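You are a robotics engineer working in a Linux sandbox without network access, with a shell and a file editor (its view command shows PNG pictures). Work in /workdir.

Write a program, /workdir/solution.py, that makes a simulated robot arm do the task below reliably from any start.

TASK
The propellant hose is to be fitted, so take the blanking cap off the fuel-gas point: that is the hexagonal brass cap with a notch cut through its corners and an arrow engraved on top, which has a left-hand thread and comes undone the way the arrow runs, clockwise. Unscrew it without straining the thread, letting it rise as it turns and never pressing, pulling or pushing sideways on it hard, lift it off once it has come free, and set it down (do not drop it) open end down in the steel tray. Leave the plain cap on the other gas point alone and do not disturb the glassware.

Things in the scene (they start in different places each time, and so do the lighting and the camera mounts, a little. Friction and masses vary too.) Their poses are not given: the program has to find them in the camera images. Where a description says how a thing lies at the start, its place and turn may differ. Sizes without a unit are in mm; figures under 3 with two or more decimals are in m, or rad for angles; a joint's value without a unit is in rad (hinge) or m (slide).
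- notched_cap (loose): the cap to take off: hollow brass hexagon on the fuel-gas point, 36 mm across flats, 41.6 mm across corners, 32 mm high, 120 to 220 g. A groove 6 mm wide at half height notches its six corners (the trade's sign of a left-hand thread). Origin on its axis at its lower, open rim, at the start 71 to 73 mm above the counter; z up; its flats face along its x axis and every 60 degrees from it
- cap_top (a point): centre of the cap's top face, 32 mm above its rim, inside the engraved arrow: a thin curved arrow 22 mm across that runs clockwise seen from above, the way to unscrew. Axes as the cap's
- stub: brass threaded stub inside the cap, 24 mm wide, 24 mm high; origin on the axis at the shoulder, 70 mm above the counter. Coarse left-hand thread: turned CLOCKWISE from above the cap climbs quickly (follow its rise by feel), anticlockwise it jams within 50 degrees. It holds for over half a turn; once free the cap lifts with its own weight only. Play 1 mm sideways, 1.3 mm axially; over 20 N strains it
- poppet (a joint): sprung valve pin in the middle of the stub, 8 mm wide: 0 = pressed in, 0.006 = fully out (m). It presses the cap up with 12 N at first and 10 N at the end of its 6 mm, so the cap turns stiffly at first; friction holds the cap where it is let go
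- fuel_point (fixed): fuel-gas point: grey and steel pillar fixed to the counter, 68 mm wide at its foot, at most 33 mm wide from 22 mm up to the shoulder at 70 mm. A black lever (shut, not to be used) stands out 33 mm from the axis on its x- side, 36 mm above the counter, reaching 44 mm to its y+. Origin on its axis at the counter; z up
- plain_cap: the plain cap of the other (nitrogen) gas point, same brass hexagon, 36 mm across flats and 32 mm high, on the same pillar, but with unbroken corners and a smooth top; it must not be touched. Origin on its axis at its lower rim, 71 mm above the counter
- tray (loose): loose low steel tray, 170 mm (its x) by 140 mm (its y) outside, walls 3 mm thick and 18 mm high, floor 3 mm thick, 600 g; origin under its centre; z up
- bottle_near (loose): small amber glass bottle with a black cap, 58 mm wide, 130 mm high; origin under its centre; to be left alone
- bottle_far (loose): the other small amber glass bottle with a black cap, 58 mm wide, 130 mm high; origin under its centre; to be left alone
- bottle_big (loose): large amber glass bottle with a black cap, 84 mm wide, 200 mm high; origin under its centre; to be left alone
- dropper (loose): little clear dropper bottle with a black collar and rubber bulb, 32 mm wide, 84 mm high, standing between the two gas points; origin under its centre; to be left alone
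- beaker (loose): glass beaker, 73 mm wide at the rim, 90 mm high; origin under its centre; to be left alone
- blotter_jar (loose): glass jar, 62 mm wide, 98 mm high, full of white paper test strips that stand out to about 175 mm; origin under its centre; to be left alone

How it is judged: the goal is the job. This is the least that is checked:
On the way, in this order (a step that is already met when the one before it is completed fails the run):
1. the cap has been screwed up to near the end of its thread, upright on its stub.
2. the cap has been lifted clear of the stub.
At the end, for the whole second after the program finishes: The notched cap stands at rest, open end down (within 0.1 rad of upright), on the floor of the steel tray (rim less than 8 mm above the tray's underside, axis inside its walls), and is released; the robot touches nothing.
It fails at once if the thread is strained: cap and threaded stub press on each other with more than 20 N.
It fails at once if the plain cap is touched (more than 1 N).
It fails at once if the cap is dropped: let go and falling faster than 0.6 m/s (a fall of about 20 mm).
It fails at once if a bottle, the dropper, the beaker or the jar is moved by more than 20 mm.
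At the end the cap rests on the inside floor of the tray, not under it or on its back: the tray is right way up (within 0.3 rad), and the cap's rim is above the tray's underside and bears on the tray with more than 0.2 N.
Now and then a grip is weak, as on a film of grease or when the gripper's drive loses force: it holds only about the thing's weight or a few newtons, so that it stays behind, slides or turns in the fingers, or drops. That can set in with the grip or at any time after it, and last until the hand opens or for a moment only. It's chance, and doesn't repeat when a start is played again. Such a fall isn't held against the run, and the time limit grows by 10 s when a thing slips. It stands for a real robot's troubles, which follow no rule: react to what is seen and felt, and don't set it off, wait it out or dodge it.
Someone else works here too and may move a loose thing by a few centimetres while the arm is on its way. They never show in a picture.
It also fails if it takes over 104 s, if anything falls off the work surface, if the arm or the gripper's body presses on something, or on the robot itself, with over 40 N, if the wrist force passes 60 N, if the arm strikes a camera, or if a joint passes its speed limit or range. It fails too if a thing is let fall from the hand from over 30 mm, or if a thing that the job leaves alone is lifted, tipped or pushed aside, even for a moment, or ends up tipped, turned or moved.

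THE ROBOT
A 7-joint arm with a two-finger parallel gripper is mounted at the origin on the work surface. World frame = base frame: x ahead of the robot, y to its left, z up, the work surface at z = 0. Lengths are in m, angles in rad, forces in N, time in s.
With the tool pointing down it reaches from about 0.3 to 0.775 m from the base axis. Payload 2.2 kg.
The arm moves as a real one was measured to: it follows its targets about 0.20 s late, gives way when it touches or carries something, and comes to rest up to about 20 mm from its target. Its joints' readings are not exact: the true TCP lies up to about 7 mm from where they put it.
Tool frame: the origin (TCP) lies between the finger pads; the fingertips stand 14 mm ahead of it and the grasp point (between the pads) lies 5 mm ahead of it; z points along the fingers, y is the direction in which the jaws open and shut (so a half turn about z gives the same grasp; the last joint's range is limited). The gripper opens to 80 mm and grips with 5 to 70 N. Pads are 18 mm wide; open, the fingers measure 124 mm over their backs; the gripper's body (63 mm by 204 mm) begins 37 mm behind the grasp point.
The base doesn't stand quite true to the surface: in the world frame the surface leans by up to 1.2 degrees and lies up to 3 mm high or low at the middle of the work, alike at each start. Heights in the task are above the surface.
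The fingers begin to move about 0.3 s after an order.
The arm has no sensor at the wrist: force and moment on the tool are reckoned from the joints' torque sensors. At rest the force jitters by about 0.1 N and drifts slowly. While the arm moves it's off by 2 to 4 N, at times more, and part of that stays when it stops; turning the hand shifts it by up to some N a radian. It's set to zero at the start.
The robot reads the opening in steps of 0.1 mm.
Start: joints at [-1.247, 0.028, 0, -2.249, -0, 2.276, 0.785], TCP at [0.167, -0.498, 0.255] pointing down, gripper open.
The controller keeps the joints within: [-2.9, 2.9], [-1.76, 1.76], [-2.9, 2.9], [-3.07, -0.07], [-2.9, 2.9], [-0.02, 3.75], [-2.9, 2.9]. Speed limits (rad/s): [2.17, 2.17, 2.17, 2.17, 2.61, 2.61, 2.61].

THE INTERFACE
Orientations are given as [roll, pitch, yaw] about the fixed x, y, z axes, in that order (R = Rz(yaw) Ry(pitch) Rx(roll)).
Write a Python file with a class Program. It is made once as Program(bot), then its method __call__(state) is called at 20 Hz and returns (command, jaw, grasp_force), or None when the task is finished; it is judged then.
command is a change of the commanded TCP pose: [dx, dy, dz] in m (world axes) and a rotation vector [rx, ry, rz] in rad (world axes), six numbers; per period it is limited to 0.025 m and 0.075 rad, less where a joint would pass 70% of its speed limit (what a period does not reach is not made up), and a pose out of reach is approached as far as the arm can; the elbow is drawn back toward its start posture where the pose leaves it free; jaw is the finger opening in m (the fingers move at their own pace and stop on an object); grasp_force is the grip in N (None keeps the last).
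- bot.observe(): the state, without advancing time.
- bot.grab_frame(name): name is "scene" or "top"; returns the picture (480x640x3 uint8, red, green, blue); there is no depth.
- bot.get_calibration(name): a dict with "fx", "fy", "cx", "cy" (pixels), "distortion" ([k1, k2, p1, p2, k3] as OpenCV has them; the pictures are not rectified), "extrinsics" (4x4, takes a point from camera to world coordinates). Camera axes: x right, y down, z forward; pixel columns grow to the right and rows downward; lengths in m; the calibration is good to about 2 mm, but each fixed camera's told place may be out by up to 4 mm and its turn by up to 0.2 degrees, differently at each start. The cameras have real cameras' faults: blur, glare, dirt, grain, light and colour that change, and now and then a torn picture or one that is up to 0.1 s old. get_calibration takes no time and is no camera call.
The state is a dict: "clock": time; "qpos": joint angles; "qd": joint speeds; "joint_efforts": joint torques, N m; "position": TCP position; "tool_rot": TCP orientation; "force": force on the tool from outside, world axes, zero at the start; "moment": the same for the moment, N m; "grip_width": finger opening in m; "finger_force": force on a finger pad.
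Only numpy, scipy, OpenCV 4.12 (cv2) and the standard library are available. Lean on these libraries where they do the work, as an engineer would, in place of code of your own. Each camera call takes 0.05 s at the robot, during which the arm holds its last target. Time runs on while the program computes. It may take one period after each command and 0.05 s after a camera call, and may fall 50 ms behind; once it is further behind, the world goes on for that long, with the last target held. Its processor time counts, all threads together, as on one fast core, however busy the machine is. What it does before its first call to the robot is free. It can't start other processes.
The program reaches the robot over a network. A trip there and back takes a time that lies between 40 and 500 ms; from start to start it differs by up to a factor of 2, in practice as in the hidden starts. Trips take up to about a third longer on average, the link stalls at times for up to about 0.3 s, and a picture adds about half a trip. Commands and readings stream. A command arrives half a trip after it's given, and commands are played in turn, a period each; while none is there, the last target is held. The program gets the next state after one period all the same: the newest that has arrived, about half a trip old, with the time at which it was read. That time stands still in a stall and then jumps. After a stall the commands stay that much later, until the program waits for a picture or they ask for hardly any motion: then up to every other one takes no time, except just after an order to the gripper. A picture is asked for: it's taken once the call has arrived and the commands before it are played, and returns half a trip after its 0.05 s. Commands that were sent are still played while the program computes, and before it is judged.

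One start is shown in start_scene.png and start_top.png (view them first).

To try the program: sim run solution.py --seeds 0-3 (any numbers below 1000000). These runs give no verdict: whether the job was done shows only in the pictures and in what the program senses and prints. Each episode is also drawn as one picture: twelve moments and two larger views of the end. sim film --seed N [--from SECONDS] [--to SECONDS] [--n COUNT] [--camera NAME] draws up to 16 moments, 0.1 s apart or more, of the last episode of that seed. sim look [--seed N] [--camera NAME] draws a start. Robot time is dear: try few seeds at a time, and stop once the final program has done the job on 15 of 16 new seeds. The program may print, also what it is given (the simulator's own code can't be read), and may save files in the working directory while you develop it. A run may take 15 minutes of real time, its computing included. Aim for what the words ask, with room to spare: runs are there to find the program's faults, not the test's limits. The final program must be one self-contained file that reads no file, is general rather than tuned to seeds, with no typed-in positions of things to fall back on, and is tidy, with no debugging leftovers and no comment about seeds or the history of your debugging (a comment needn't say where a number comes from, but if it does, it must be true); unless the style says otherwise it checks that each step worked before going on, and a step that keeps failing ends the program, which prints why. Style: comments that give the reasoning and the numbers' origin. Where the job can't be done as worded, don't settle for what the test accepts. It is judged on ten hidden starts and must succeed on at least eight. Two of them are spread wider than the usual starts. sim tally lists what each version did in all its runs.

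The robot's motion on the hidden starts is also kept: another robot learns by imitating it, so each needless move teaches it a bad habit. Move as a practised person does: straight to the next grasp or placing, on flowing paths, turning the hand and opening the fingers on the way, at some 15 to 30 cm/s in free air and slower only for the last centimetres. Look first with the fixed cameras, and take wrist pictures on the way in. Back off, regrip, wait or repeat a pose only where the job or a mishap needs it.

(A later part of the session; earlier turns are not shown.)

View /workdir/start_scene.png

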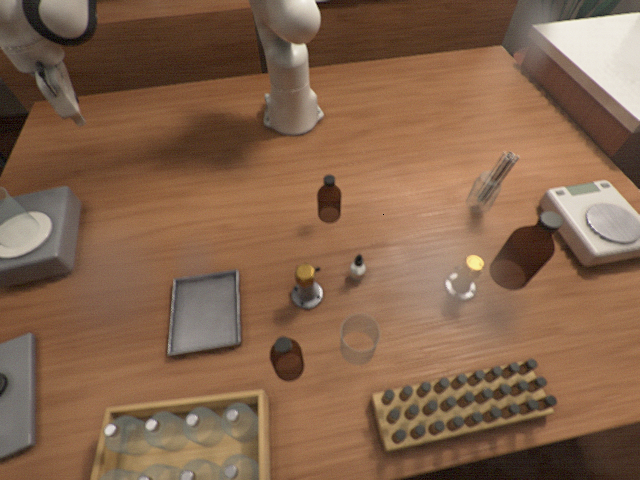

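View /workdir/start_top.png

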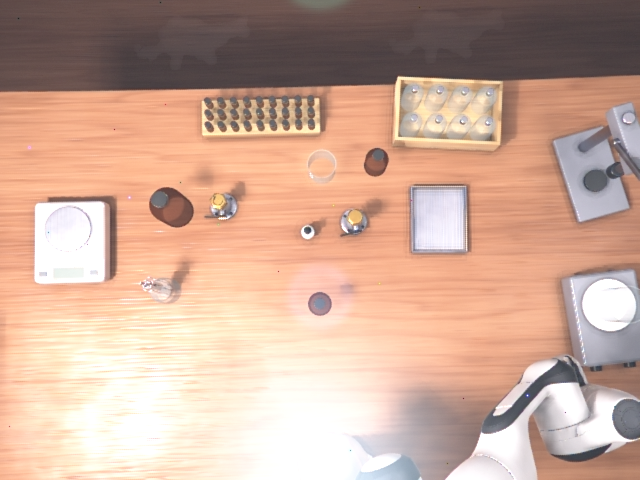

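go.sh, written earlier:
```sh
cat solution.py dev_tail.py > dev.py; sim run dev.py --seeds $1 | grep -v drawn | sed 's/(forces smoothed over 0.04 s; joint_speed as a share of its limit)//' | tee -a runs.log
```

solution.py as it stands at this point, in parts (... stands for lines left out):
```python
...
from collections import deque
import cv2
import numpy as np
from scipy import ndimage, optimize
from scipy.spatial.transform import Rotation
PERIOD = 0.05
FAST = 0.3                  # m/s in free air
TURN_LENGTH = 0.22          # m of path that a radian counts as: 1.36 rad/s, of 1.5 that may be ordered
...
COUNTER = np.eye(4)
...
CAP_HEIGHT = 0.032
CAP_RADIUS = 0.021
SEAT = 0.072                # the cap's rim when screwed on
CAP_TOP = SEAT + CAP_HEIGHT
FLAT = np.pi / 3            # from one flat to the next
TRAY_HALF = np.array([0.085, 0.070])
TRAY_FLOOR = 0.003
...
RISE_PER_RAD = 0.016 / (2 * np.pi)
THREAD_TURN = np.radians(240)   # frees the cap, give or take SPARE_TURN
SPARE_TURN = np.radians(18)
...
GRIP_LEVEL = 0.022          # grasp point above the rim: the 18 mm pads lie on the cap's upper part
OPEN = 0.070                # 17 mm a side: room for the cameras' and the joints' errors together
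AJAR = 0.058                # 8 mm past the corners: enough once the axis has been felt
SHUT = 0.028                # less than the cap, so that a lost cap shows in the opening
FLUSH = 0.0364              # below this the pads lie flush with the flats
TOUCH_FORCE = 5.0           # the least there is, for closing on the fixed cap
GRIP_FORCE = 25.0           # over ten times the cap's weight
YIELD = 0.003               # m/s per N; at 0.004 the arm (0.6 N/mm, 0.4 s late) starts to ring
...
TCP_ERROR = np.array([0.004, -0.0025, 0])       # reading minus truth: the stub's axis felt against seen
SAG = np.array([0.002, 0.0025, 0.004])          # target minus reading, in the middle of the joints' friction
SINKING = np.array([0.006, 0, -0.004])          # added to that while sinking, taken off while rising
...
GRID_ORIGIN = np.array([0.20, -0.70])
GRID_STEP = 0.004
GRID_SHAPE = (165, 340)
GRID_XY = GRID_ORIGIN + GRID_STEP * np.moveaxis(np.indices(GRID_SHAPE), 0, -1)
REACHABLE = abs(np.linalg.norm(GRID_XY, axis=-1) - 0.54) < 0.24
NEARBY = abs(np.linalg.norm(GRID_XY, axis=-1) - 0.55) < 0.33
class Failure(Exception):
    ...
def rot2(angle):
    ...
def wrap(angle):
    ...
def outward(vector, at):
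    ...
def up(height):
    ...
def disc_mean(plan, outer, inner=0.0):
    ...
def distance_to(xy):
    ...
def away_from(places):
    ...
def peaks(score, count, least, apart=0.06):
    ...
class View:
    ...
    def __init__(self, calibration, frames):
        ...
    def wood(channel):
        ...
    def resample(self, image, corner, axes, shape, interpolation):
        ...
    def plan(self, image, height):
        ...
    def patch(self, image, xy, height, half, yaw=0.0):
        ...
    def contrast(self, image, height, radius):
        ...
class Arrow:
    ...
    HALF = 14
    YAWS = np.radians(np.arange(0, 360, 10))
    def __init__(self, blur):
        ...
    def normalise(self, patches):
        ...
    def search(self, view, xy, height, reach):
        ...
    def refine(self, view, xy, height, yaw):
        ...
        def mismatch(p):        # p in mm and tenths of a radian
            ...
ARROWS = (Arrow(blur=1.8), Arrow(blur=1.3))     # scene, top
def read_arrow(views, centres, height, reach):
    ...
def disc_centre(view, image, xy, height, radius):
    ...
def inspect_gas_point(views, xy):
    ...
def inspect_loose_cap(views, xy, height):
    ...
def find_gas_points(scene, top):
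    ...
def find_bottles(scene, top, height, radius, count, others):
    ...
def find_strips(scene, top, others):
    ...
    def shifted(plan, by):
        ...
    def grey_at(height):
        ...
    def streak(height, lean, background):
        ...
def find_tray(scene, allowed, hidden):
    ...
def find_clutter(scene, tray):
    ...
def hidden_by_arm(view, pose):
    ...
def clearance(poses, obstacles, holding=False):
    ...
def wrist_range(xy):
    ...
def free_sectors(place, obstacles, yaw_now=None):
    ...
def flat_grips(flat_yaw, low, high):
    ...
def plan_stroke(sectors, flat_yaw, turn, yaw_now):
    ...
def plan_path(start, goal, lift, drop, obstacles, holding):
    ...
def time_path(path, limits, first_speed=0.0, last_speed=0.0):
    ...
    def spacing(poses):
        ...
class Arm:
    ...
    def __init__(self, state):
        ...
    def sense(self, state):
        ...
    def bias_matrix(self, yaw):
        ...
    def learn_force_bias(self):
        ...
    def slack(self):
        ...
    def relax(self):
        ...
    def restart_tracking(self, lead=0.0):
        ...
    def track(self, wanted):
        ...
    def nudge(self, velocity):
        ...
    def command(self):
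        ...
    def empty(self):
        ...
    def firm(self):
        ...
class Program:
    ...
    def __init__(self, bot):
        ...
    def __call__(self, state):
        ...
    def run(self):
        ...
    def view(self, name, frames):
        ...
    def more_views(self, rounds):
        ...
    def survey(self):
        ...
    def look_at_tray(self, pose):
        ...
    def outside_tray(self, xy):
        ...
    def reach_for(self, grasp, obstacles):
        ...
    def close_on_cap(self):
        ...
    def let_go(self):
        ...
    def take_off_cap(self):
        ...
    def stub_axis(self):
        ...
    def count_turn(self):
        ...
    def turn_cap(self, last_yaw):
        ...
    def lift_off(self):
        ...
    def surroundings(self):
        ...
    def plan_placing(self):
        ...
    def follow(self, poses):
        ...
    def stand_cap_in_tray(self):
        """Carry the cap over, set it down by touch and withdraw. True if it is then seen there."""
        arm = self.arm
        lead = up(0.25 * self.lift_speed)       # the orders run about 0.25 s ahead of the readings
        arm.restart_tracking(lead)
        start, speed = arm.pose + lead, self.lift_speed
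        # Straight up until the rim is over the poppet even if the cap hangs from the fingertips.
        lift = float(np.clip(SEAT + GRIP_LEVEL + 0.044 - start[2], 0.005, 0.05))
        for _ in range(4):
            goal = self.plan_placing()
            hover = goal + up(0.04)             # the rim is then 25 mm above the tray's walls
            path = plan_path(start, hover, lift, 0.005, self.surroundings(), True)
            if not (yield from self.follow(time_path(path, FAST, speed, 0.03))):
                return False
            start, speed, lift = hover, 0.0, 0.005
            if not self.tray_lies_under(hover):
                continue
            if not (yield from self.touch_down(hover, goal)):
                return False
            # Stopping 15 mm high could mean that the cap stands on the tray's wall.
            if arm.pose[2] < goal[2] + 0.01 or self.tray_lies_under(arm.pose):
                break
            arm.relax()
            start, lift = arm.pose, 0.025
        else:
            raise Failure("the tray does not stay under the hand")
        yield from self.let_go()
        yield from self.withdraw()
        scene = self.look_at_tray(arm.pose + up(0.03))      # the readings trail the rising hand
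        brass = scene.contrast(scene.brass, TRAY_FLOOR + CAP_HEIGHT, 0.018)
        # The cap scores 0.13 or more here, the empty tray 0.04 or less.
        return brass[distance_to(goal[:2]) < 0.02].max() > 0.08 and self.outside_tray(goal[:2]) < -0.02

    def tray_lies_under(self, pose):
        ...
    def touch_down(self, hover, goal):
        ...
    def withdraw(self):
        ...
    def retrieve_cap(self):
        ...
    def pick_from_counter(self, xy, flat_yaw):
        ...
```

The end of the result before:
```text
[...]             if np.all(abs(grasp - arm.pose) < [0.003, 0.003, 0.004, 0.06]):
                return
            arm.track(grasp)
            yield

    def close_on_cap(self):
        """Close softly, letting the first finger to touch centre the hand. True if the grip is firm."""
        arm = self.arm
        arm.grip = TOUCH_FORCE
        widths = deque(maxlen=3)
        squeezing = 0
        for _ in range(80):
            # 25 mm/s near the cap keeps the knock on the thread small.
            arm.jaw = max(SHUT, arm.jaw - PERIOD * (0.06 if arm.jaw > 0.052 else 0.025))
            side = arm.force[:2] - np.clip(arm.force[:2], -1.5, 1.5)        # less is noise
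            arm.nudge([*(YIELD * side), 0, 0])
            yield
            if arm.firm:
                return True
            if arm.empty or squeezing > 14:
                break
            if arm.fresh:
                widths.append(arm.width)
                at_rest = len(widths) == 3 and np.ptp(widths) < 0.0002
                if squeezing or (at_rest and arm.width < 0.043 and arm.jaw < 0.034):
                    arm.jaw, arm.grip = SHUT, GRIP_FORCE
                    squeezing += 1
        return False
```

```bash
cd /workdir && sim film --seed 105 --from 28.5 --to 35.5 --n 16 --camera scene; cat go.sh; cat dev_tail.py
```

```text
picture: /workdir/pics/part_1_105.png
cat solution.py dev_tail.py > dev.py; sim run dev.py --seeds $1 | grep -v drawn | sed 's/(forces smoothed over 0.04 s; joint_speed as a share of its limit)//' | tee -a runs.log

import pickle,time,os
_P=Program
class _Bot:
    def __init__(s,b,pics): s.b=b; s.pics=pics; s.own=None
    def get_calibration(s,n): return s.b.get_calibration(n)
    def grab_frame(s,n):
        f=s.b.grab_frame(n); s.pics.append((n,s.own.arm.clock,s.own.arm.pose,f)); return f
class Program(_P):
    def __init__(s,bot):
        s.log=[];s.pics=[];s.ev=[]; b=_Bot(bot,s.pics); b.own=s; _P.__init__(s,b); s.last=None
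    def __call__(s,st):
        c=_P.__call__(s,st); a=s.arm
        g=s.job;names=[]
        while g is not None and g.gi_frame is not None: names.append(g.gi_code.co_name); g=g.gi_yieldfrom
        ph=names[-1] if names else 'end'
        if ph!=s.last:
            s.ev.append('%s@%.1f'%(ph,st['clock'])+('(%.0f,w%.1f)'%(np.degrees(s.turned),a.width*1e3) if ph in('lift_off','let_go','turn_cap') else '')+('(z%.1f)'%(a.pose[2]*1e3) if ph in('let_go','close_on_cap') else '')); s.last=ph
        s.log.append(dict(st,cmd=a.sent.copy(),pose=a.pose,tilt=a.tilt,F=a.force,ph=ph,ct=a.tilt_sent.copy(),jaw=a.jaw))
        if c is None:
            print(' '.join(s.ev))
            info={k:getattr(s,k,None) for k in('axis','flat_yaw','obstacles','clutter','tray','turned')}
            if getattr(s,'held_at',None): info['stub']=s.stub_axis(); print('axis',s.axis.round(3),'off',((info['stub']-s.axis)*1e3).round(1),'bias',a.force_bias.round(1))
            fn='/workdir/data/r_%d_%d.pkl'%(time.time(),os.getpid()); print(fn)
            pickle.dump(dict(log=s.log,pics=s.pics,info=info,cal={n:s.bot.get_calibration(n) for n in('scene','top')}),open(fn,'wb'))
        return c
    def look_at_tray(s,pose):
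        old=s.tray[0]; r=_P.look_at_tray(s,pose); s.ev.append('tray(%s,%.0f)'%(s.tray[0] is not old,np.linalg.norm(s.tray[0]-old)*1e3)); return r
```

View /workdir/pics/part_1_105.png

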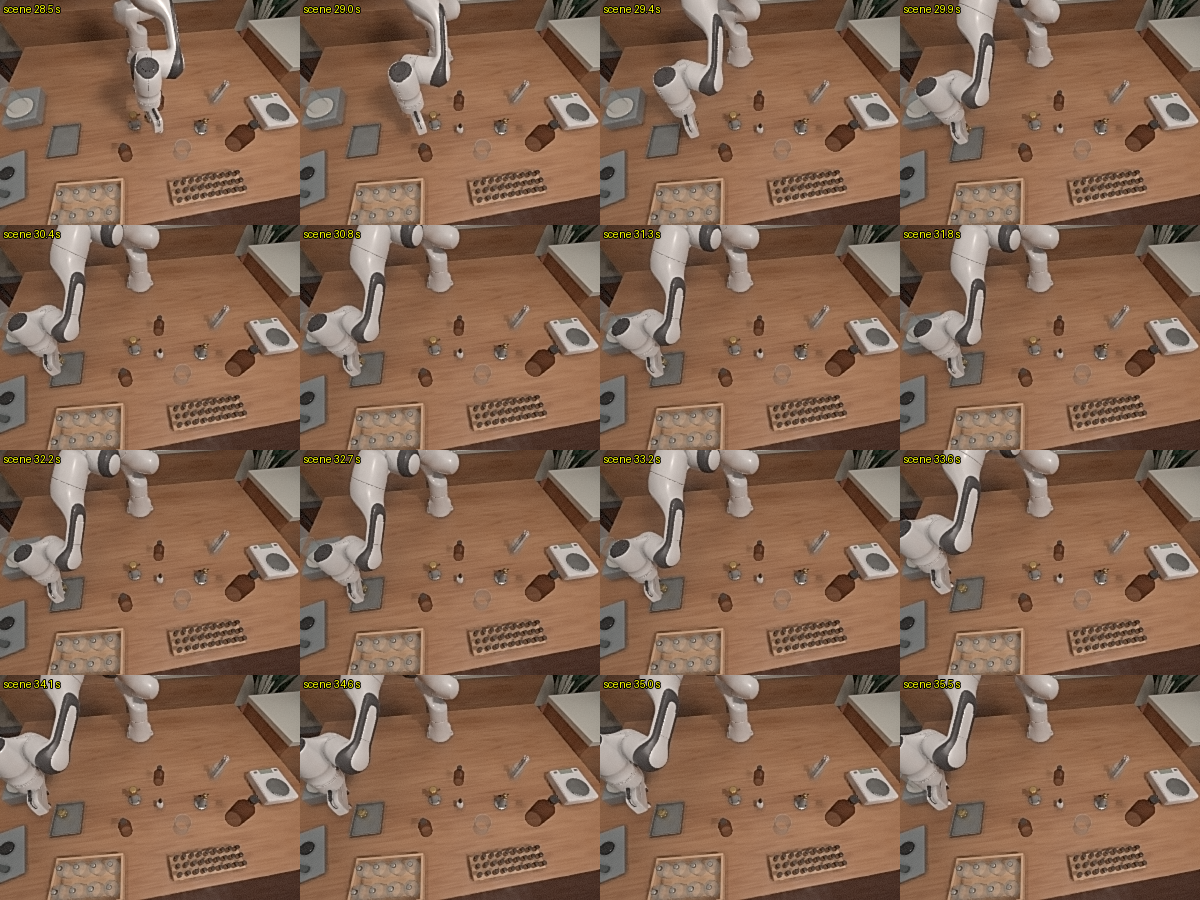

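```bash
cd /workdir && bash go.sh 105; ls -t data/r_*.pkl | head -1
```

```text
seed 105: ran (37.3 s, 0.95 s of it while the program computed)
  peaks : {'wrist_N': 7.96, 'joint_speed': 0.49}; upsets: ['tray was moved 29 mm at 26.0 s']
  printed:
    The cap is not where it should be; looking for it.
    Done: the cap stands in the tray.
    reach_for@0.0 take_off_cap@7.3 tray(True,0) close_on_cap@7.4(z94.6) turn_cap@9.4(0,w36.7) let_go@12.2(92,w36.7)(z95.3) reach_for@13.0 close_on_cap@16.1(z95.6) turn_cap@18.0(99,w37.1) lift_off@22.3(263,w37.1) follow@23.3 tray(True,38) touch_down@26.3 let_go@28.6(263,w37.1)(z25.4) withdraw@29.2 tray(True,6) retrieve_cap@30.3 withdraw@31.0 retrieve_cap@31.5 end@33.5
    axis [0.596 0.248] off [-0.6 -4.5] bias [0.2 2.7 0. ]
    /workdir/data/r_1799219982_9450.pkl
1 run
data/r_1799219982_9450.pkl
```

```bash
cd /workdir && cat > chk.py <<'E'
import pickle,glob,sys,numpy as np,cv2
from solution import *
tiles=[]
for fn in sorted(glob.glob('data/r_*.pkl'))[-int(sys.argv[1]):]:
    try: d=pickle.load(open(fn,'rb'))
    except Exception as e: continue
    if 'pics' not in d: continue
    L=d['log']
    lg=[l for l in L if l['ph']=='touch_down']
    if not lg: continue
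    goal=lg[-1]['pose']; t0=lg[-1]['clock']
    p=[p for p in d['pics'] if p[1]>t0 and p[0]=='scene']
    if not p: continue
    n,t,pose,f=p[0]
    v=View(d['cal']['scene'],[f])
    m=distance_to(goal[:2])<0.02
    b=v.contrast(v.brass,TRAY_FLOOR+CAP_HEIGHT,0.018)
    b2=v.contrast(v.brass,0.02,0.018)
    v0=View(d['cal']['scene'],[d['pics'][0][3]])
    c0,_=find_tray(v0,REACHABLE,np.zeros(GRID_SHAPE,bool))
    m0=distance_to(c0)<0.045
    e=v0.contrast(v0.brass,TRAY_FLOOR+CAP_HEIGHT,0.018)[m0].max()
    e2=v0.contrast(v0.brass,0.02,0.018)[m0].max()
    c,yaw=d['info']['tray']
    out=(abs((goal[:2]-c)@rot2(yaw))-TRAY_HALF).max()
    print(fn[-12:],'cap %.3f %.3f empty %.3f %.3f out %.3f'%(b[m].max(),b2[m].max(),e,e2,out),goal.round(3),pose[2].round(3))
    last=(f,v,goal)
f,v,goal=last
cv2.imwrite('p.png',np.hstack([cv2.resize(f[200:400,40:240,::-1],None,fx=3,fy=3),cv2.resize(np.repeat(np.clip(128+v.brass[200:400,40:240,None]*255,0,255).astype(np.uint8),3,2),None,fx=3,fy=3)]))
E
python chk.py 45
```

View /workdir/p.png

```text
16_12295.pkl cap 0.145 0.166 empty 0.041 0.029 out -0.069 [ 0.498 -0.454  0.027 -2.06 ] 0.141
20_12294.pkl cap 0.327 0.325 empty 0.014 0.013 out -0.041 [ 0.57  -0.356  0.03  -1.991] 0.142
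54_14112.pkl cap 0.271 0.283 empty 0.044 0.042 out -0.061 [ 0.515 -0.237  0.028 -1.336] 0.133
61_14108.pkl cap 0.244 0.247 empty 0.036 0.027 out -0.060 [ 0.449 -0.382  0.026 -1.478] 0.089
19_14106.pkl cap 0.257 0.257 empty 0.031 0.031 out -0.058 [ 0.561 -0.414  0.028  1.791] 0.139
04_23666.pkl cap 0.194 0.200 empty 0.019 0.021 out -0.044 [ 0.554 -0.214  0.025 -2.102] 0.129
22_23664.pkl cap 0.275 0.271 empty 0.016 0.023 out -0.068 [ 0.505 -0.414  0.026  0.264] 0.145
32_23663.pkl cap 0.221 0.227 empty 0.027 0.024 out -0.064 [ 0.643 -0.238  0.031 -0.726] 0.136
32_23667.pkl cap 0.279 0.281 empty 0.016 0.013 out -0.062 [ 0.564 -0.228  0.03   1.178] 0.096
62_25469.pkl cap 0.240 0.242 empty 0.014 0.015 out -0.068 [ 0.41  -0.381  0.029 -2.388] 0.139
95_26386.pkl cap 0.209 0.217 empty 0.026 0.026 out -0.069 [ 0.658 -0.254  0.024 -1.271] 0.117
03_26011.pkl cap 0.253 0.254 empty 0.051 0.050 out -0.070 [ 0.418 -0.293  0.029  0.553] 0.14
25_26329.pkl cap 0.255 0.256 empty 0.029 0.017 out -0.063 [ 0.506 -0.349  0.029  0.806] 0.14
349_1560.pkl cap 0.146 0.152 empty 0.026 0.026 out -0.070 [ 0.655 -0.251  0.03  -1.261] 0.123
365_1559.pkl cap 0.279 0.281 empty 0.016 0.013 out -0.063 [ 0.558 -0.227  0.024  1.225] 0.112
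397_1562.pkl cap 0.230 0.232 empty 0.009 0.008 out -0.069 [ 0.448 -0.251  0.028  0.003] 0.143
401_1563.pkl cap 0.245 0.248 empty 0.029 0.017 out -0.064 [ 0.504 -0.347  0.029  1.136] 0.148
527_5435.pkl cap 0.224 0.228 empty 0.024 0.021 out -0.069 [ 0.512 -0.219  0.029 -1.929] 0.146
529_5433.pkl cap 0.187 0.191 empty 0.030 0.027 out -0.068 [ 0.442 -0.378  0.027 -1.712] 0.125
532_5431.pkl cap 0.131 0.134 empty 0.041 0.033 out -0.067 [ 0.593 -0.435  0.027 -1.926] 0.153
570_5432.pkl cap 0.241 0.243 empty 0.029 0.017 out -0.063 [ 0.506 -0.346  0.03   1.152] 0.148
605_7235.pkl cap 0.223 0.225 empty 0.019 0.019 out -0.066 [ 0.441 -0.356  0.016 -1.847] 0.14
618_7348.pkl cap 0.197 0.198 empty 0.023 0.015 out -0.069 [ 0.353 -0.243  0.024 -1.674] 0.149
619_7312.pkl cap 0.247 0.251 empty 0.013 0.019 out -0.063 [ 0.466 -0.347  0.027  1.129] 0.153
631_9134.pkl cap 0.153 0.154 empty 0.037 0.028 out -0.068 [ 0.529 -0.218  0.028 -1.868] 0.124
72_15719.pkl cap 0.189 0.190 empty 0.030 0.027 out -0.069 [ 0.439 -0.379  0.027 -2.207] 0.146
42_17097.pkl cap 0.011 0.012 empty 0.037 0.028 out -0.069 [ 0.529 -0.219  0.052 -1.864] 0.264
11_21972.pkl cap 0.133 0.136 empty 0.041 0.033 out -0.068 [ 0.592 -0.438  0.026  0.157] 0.151
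41_21973.pkl cap 0.260 0.264 empty 0.026 0.026 out -0.069 [ 0.651 -0.252  0.027  0.392] 0.152
09_24862.pkl cap 0.310 0.312 empty 0.023 0.021 out -0.069 [ 0.553 -0.29   0.028 -1.717] 0.144
16_24863.pkl cap 0.258 0.258 empty 0.038 0.030 out -0.068 [ 0.447 -0.326  0.026 -2.026] 0.148
19_24860.pkl cap 0.192 0.193 empty 0.026 0.022 out -0.069 [ 0.379 -0.371  0.025 -1.706] 0.152
46_24861.pkl cap 0.241 0.242 empty 0.046 0.046 out -0.069 [ 0.493 -0.445  0.028 -1.752] 0.146
982_9450.pkl cap 0.069 0.070 empty 0.029 0.024 out -0.049 [ 0.542 -0.454  0.025 -1.307] 0.142
```

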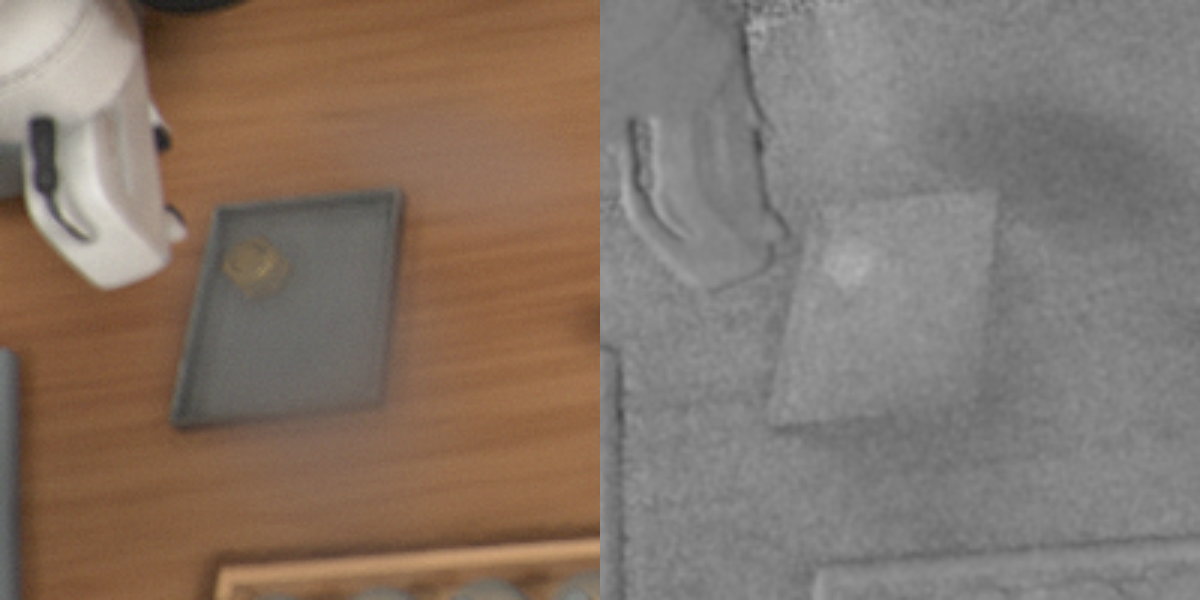

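```bash
cd /workdir && sed -i 's/b2=v.contrast(v.brass,0.02,0.018)/b2=v.contrast(-v.grey,TRAY_FLOOR+CAP_HEIGHT,0.018)/; s/e2=v0.contrast(v0.brass,0.02,0.018)/e2=v0.contrast(-v0.grey,TRAY_FLOOR+CAP_HEIGHT,0.018)/' chk.py && python chk.py 70
```

```text
16_12295.pkl cap 0.145 0.932 empty 0.041 0.015 out -0.069 [ 0.498 -0.454  0.027 -2.06 ] 0.141
20_12294.pkl cap 0.327 0.982 empty 0.014 0.006 out -0.041 [ 0.57  -0.356  0.03  -1.991] 0.142
54_14112.pkl cap 0.271 0.900 empty 0.044 0.027 out -0.061 [ 0.515 -0.237  0.028 -1.336] 0.133
61_14108.pkl cap 0.244 1.032 empty 0.036 0.010 out -0.060 [ 0.449 -0.382  0.026 -1.478] 0.089
19_14106.pkl cap 0.257 1.001 empty 0.031 0.016 out -0.058 [ 0.561 -0.414  0.028  1.791] 0.139
04_23666.pkl cap 0.194 1.128 empty 0.019 0.000 out -0.044 [ 0.554 -0.214  0.025 -2.102] 0.129
22_23664.pkl cap 0.275 0.970 empty 0.016 0.019 out -0.068 [ 0.505 -0.414  0.026  0.264] 0.145
32_23663.pkl cap 0.221 1.034 empty 0.027 0.006 out -0.064 [ 0.643 -0.238  0.031 -0.726] 0.136
32_23667.pkl cap 0.279 0.998 empty 0.016 0.005 out -0.062 [ 0.564 -0.228  0.03   1.178] 0.096
62_25469.pkl cap 0.240 0.974 empty 0.014 0.000 out -0.068 [ 0.41  -0.381  0.029 -2.388] 0.139
95_26386.pkl cap 0.209 0.957 empty 0.026 0.010 out -0.069 [ 0.658 -0.254  0.024 -1.271] 0.117
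03_26011.pkl cap 0.253 0.943 empty 0.051 0.031 out -0.070 [ 0.418 -0.293  0.029  0.553] 0.14
25_26329.pkl cap 0.255 1.086 empty 0.029 0.011 out -0.063 [ 0.506 -0.349  0.029  0.806] 0.14
349_1560.pkl cap 0.146 0.765 empty 0.026 0.010 out -0.070 [ 0.655 -0.251  0.03  -1.261] 0.123
365_1559.pkl cap 0.279 1.001 empty 0.016 0.005 out -0.063 [ 0.558 -0.227  0.024  1.225] 0.112
397_1562.pkl cap 0.230 0.785 empty 0.009 0.007 out -0.069 [ 0.448 -0.251  0.028  0.003] 0.143
401_1563.pkl cap 0.245 1.102 empty 0.029 0.011 out -0.064 [ 0.504 -0.347  0.029  1.136] 0.148
527_5435.pkl cap 0.224 1.107 empty 0.024 0.012 out -0.069 [ 0.512 -0.219  0.029 -1.929] 0.146
529_5433.pkl cap 0.187 0.895 empty 0.030 0.024 out -0.068 [ 0.442 -0.378  0.027 -1.712] 0.125
532_5431.pkl cap 0.131 1.002 empty 0.041 0.032 out -0.067 [ 0.593 -0.435  0.027 -1.926] 0.153
570_5432.pkl cap 0.241 1.087 empty 0.029 0.011 out -0.063 [ 0.506 -0.346  0.03   1.152] 0.148
605_7235.pkl cap 0.223 0.863 empty 0.019 0.011 out -0.066 [ 0.441 -0.356  0.016 -1.847] 0.14
618_7348.pkl cap 0.197 0.968 empty 0.023 0.022 out -0.069 [ 0.353 -0.243  0.024 -1.674] 0.149
619_7312.pkl cap 0.247 0.979 empty 0.013 0.006 out -0.063 [ 0.466 -0.347  0.027  1.129] 0.153
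631_9134.pkl cap 0.153 0.902 empty 0.037 0.021 out -0.068 [ 0.529 -0.218  0.028 -1.868] 0.124
72_15719.pkl cap 0.189 0.909 empty 0.030 0.024 out -0.069 [ 0.439 -0.379  0.027 -2.207] 0.146
42_17097.pkl cap 0.011 0.021 empty 0.037 0.021 out -0.069 [ 0.529 -0.219  0.052 -1.864] 0.264
11_21972.pkl cap 0.133 1.019 empty 0.041 0.032 out -0.068 [ 0.592 -0.438  0.026  0.157] 0.151
41_21973.pkl cap 0.260 1.058 empty 0.026 0.010 out -0.069 [ 0.651 -0.252  0.027  0.392] 0.152
09_24862.pkl cap 0.310 1.063 empty 0.023 0.014 out -0.069 [ 0.553 -0.29   0.028 -1.717] 0.144
16_24863.pkl cap 0.258 1.074 empty 0.038 0.000 out -0.068 [ 0.447 -0.326  0.026 -2.026] 0.148
19_24860.pkl cap 0.192 0.934 empty 0.026 0.012 out -0.069 [ 0.379 -0.371  0.025 -1.706] 0.152
46_24861.pkl cap 0.241 1.078 empty 0.046 0.000 out -0.069 [ 0.493 -0.445  0.028 -1.752] 0.146
982_9450.pkl cap 0.069 0.565 empty 0.029 0.001 out -0.049 [ 0.542 -0.454  0.025 -1.307] 0.142
```

```bash
cd /workdir && python - <<'E'
s=open('solution.py').read()
old='''        brass = scene.contrast(scene.brass, TRAY_FLOOR + CAP_HEIGHT, 0.018)
        # The cap scores 0.13 or more here, the empty tray 0.04 or less.
        return brass[distance_to(goal[:2]) < 0.02].max() > 0.08 and self.outside_tray(goal[:2]) < -0.02
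'''
new='''        # The cap is a spot of colour on grey steel: about 1, or half that through a smudge on the lens.
        # The empty tray scores about 0.03 at most.
        colour = scene.contrast(-scene.grey, TRAY_FLOOR + CAP_HEIGHT, 0.018)
        return colour[distance_to(goal[:2]) < 0.02].max() > 0.25 and self.outside_tray(goal[:2]) < -0.02
'''
assert s.count(old)==1
open('solution.py','w').write(s.replace(old,new))
E
cat > mont.py <<'E'
import sys,glob,cv2,numpy as np,os
T=[]
for s in sys.argv[1:]:
    f=max(glob.glob('pics/film_*_%s.png'%s),key=os.path.getmtime); im=cv2.imread(f)
    t=im[675+110:675+370,600:1200].copy(); a=cv2.resize(im[55:185,0:300],(600,260))
    cv2.putText(t,s+' end',(250,20),0,0.6,(0,255,255),2); cv2.putText(a,s+' start',(250,20),0,0.6,(0,255,255),2)
    T.append(np.hstack([a,t,im[675+50:675+310,60:560]]))
cv2.imwrite('m.png',np.vstack(T))
E
python mont.py 100 101 102 103; cp m.png m1.png; python mont.py 104 106 107
```

View /workdir/m1.png

View /workdir/m.png

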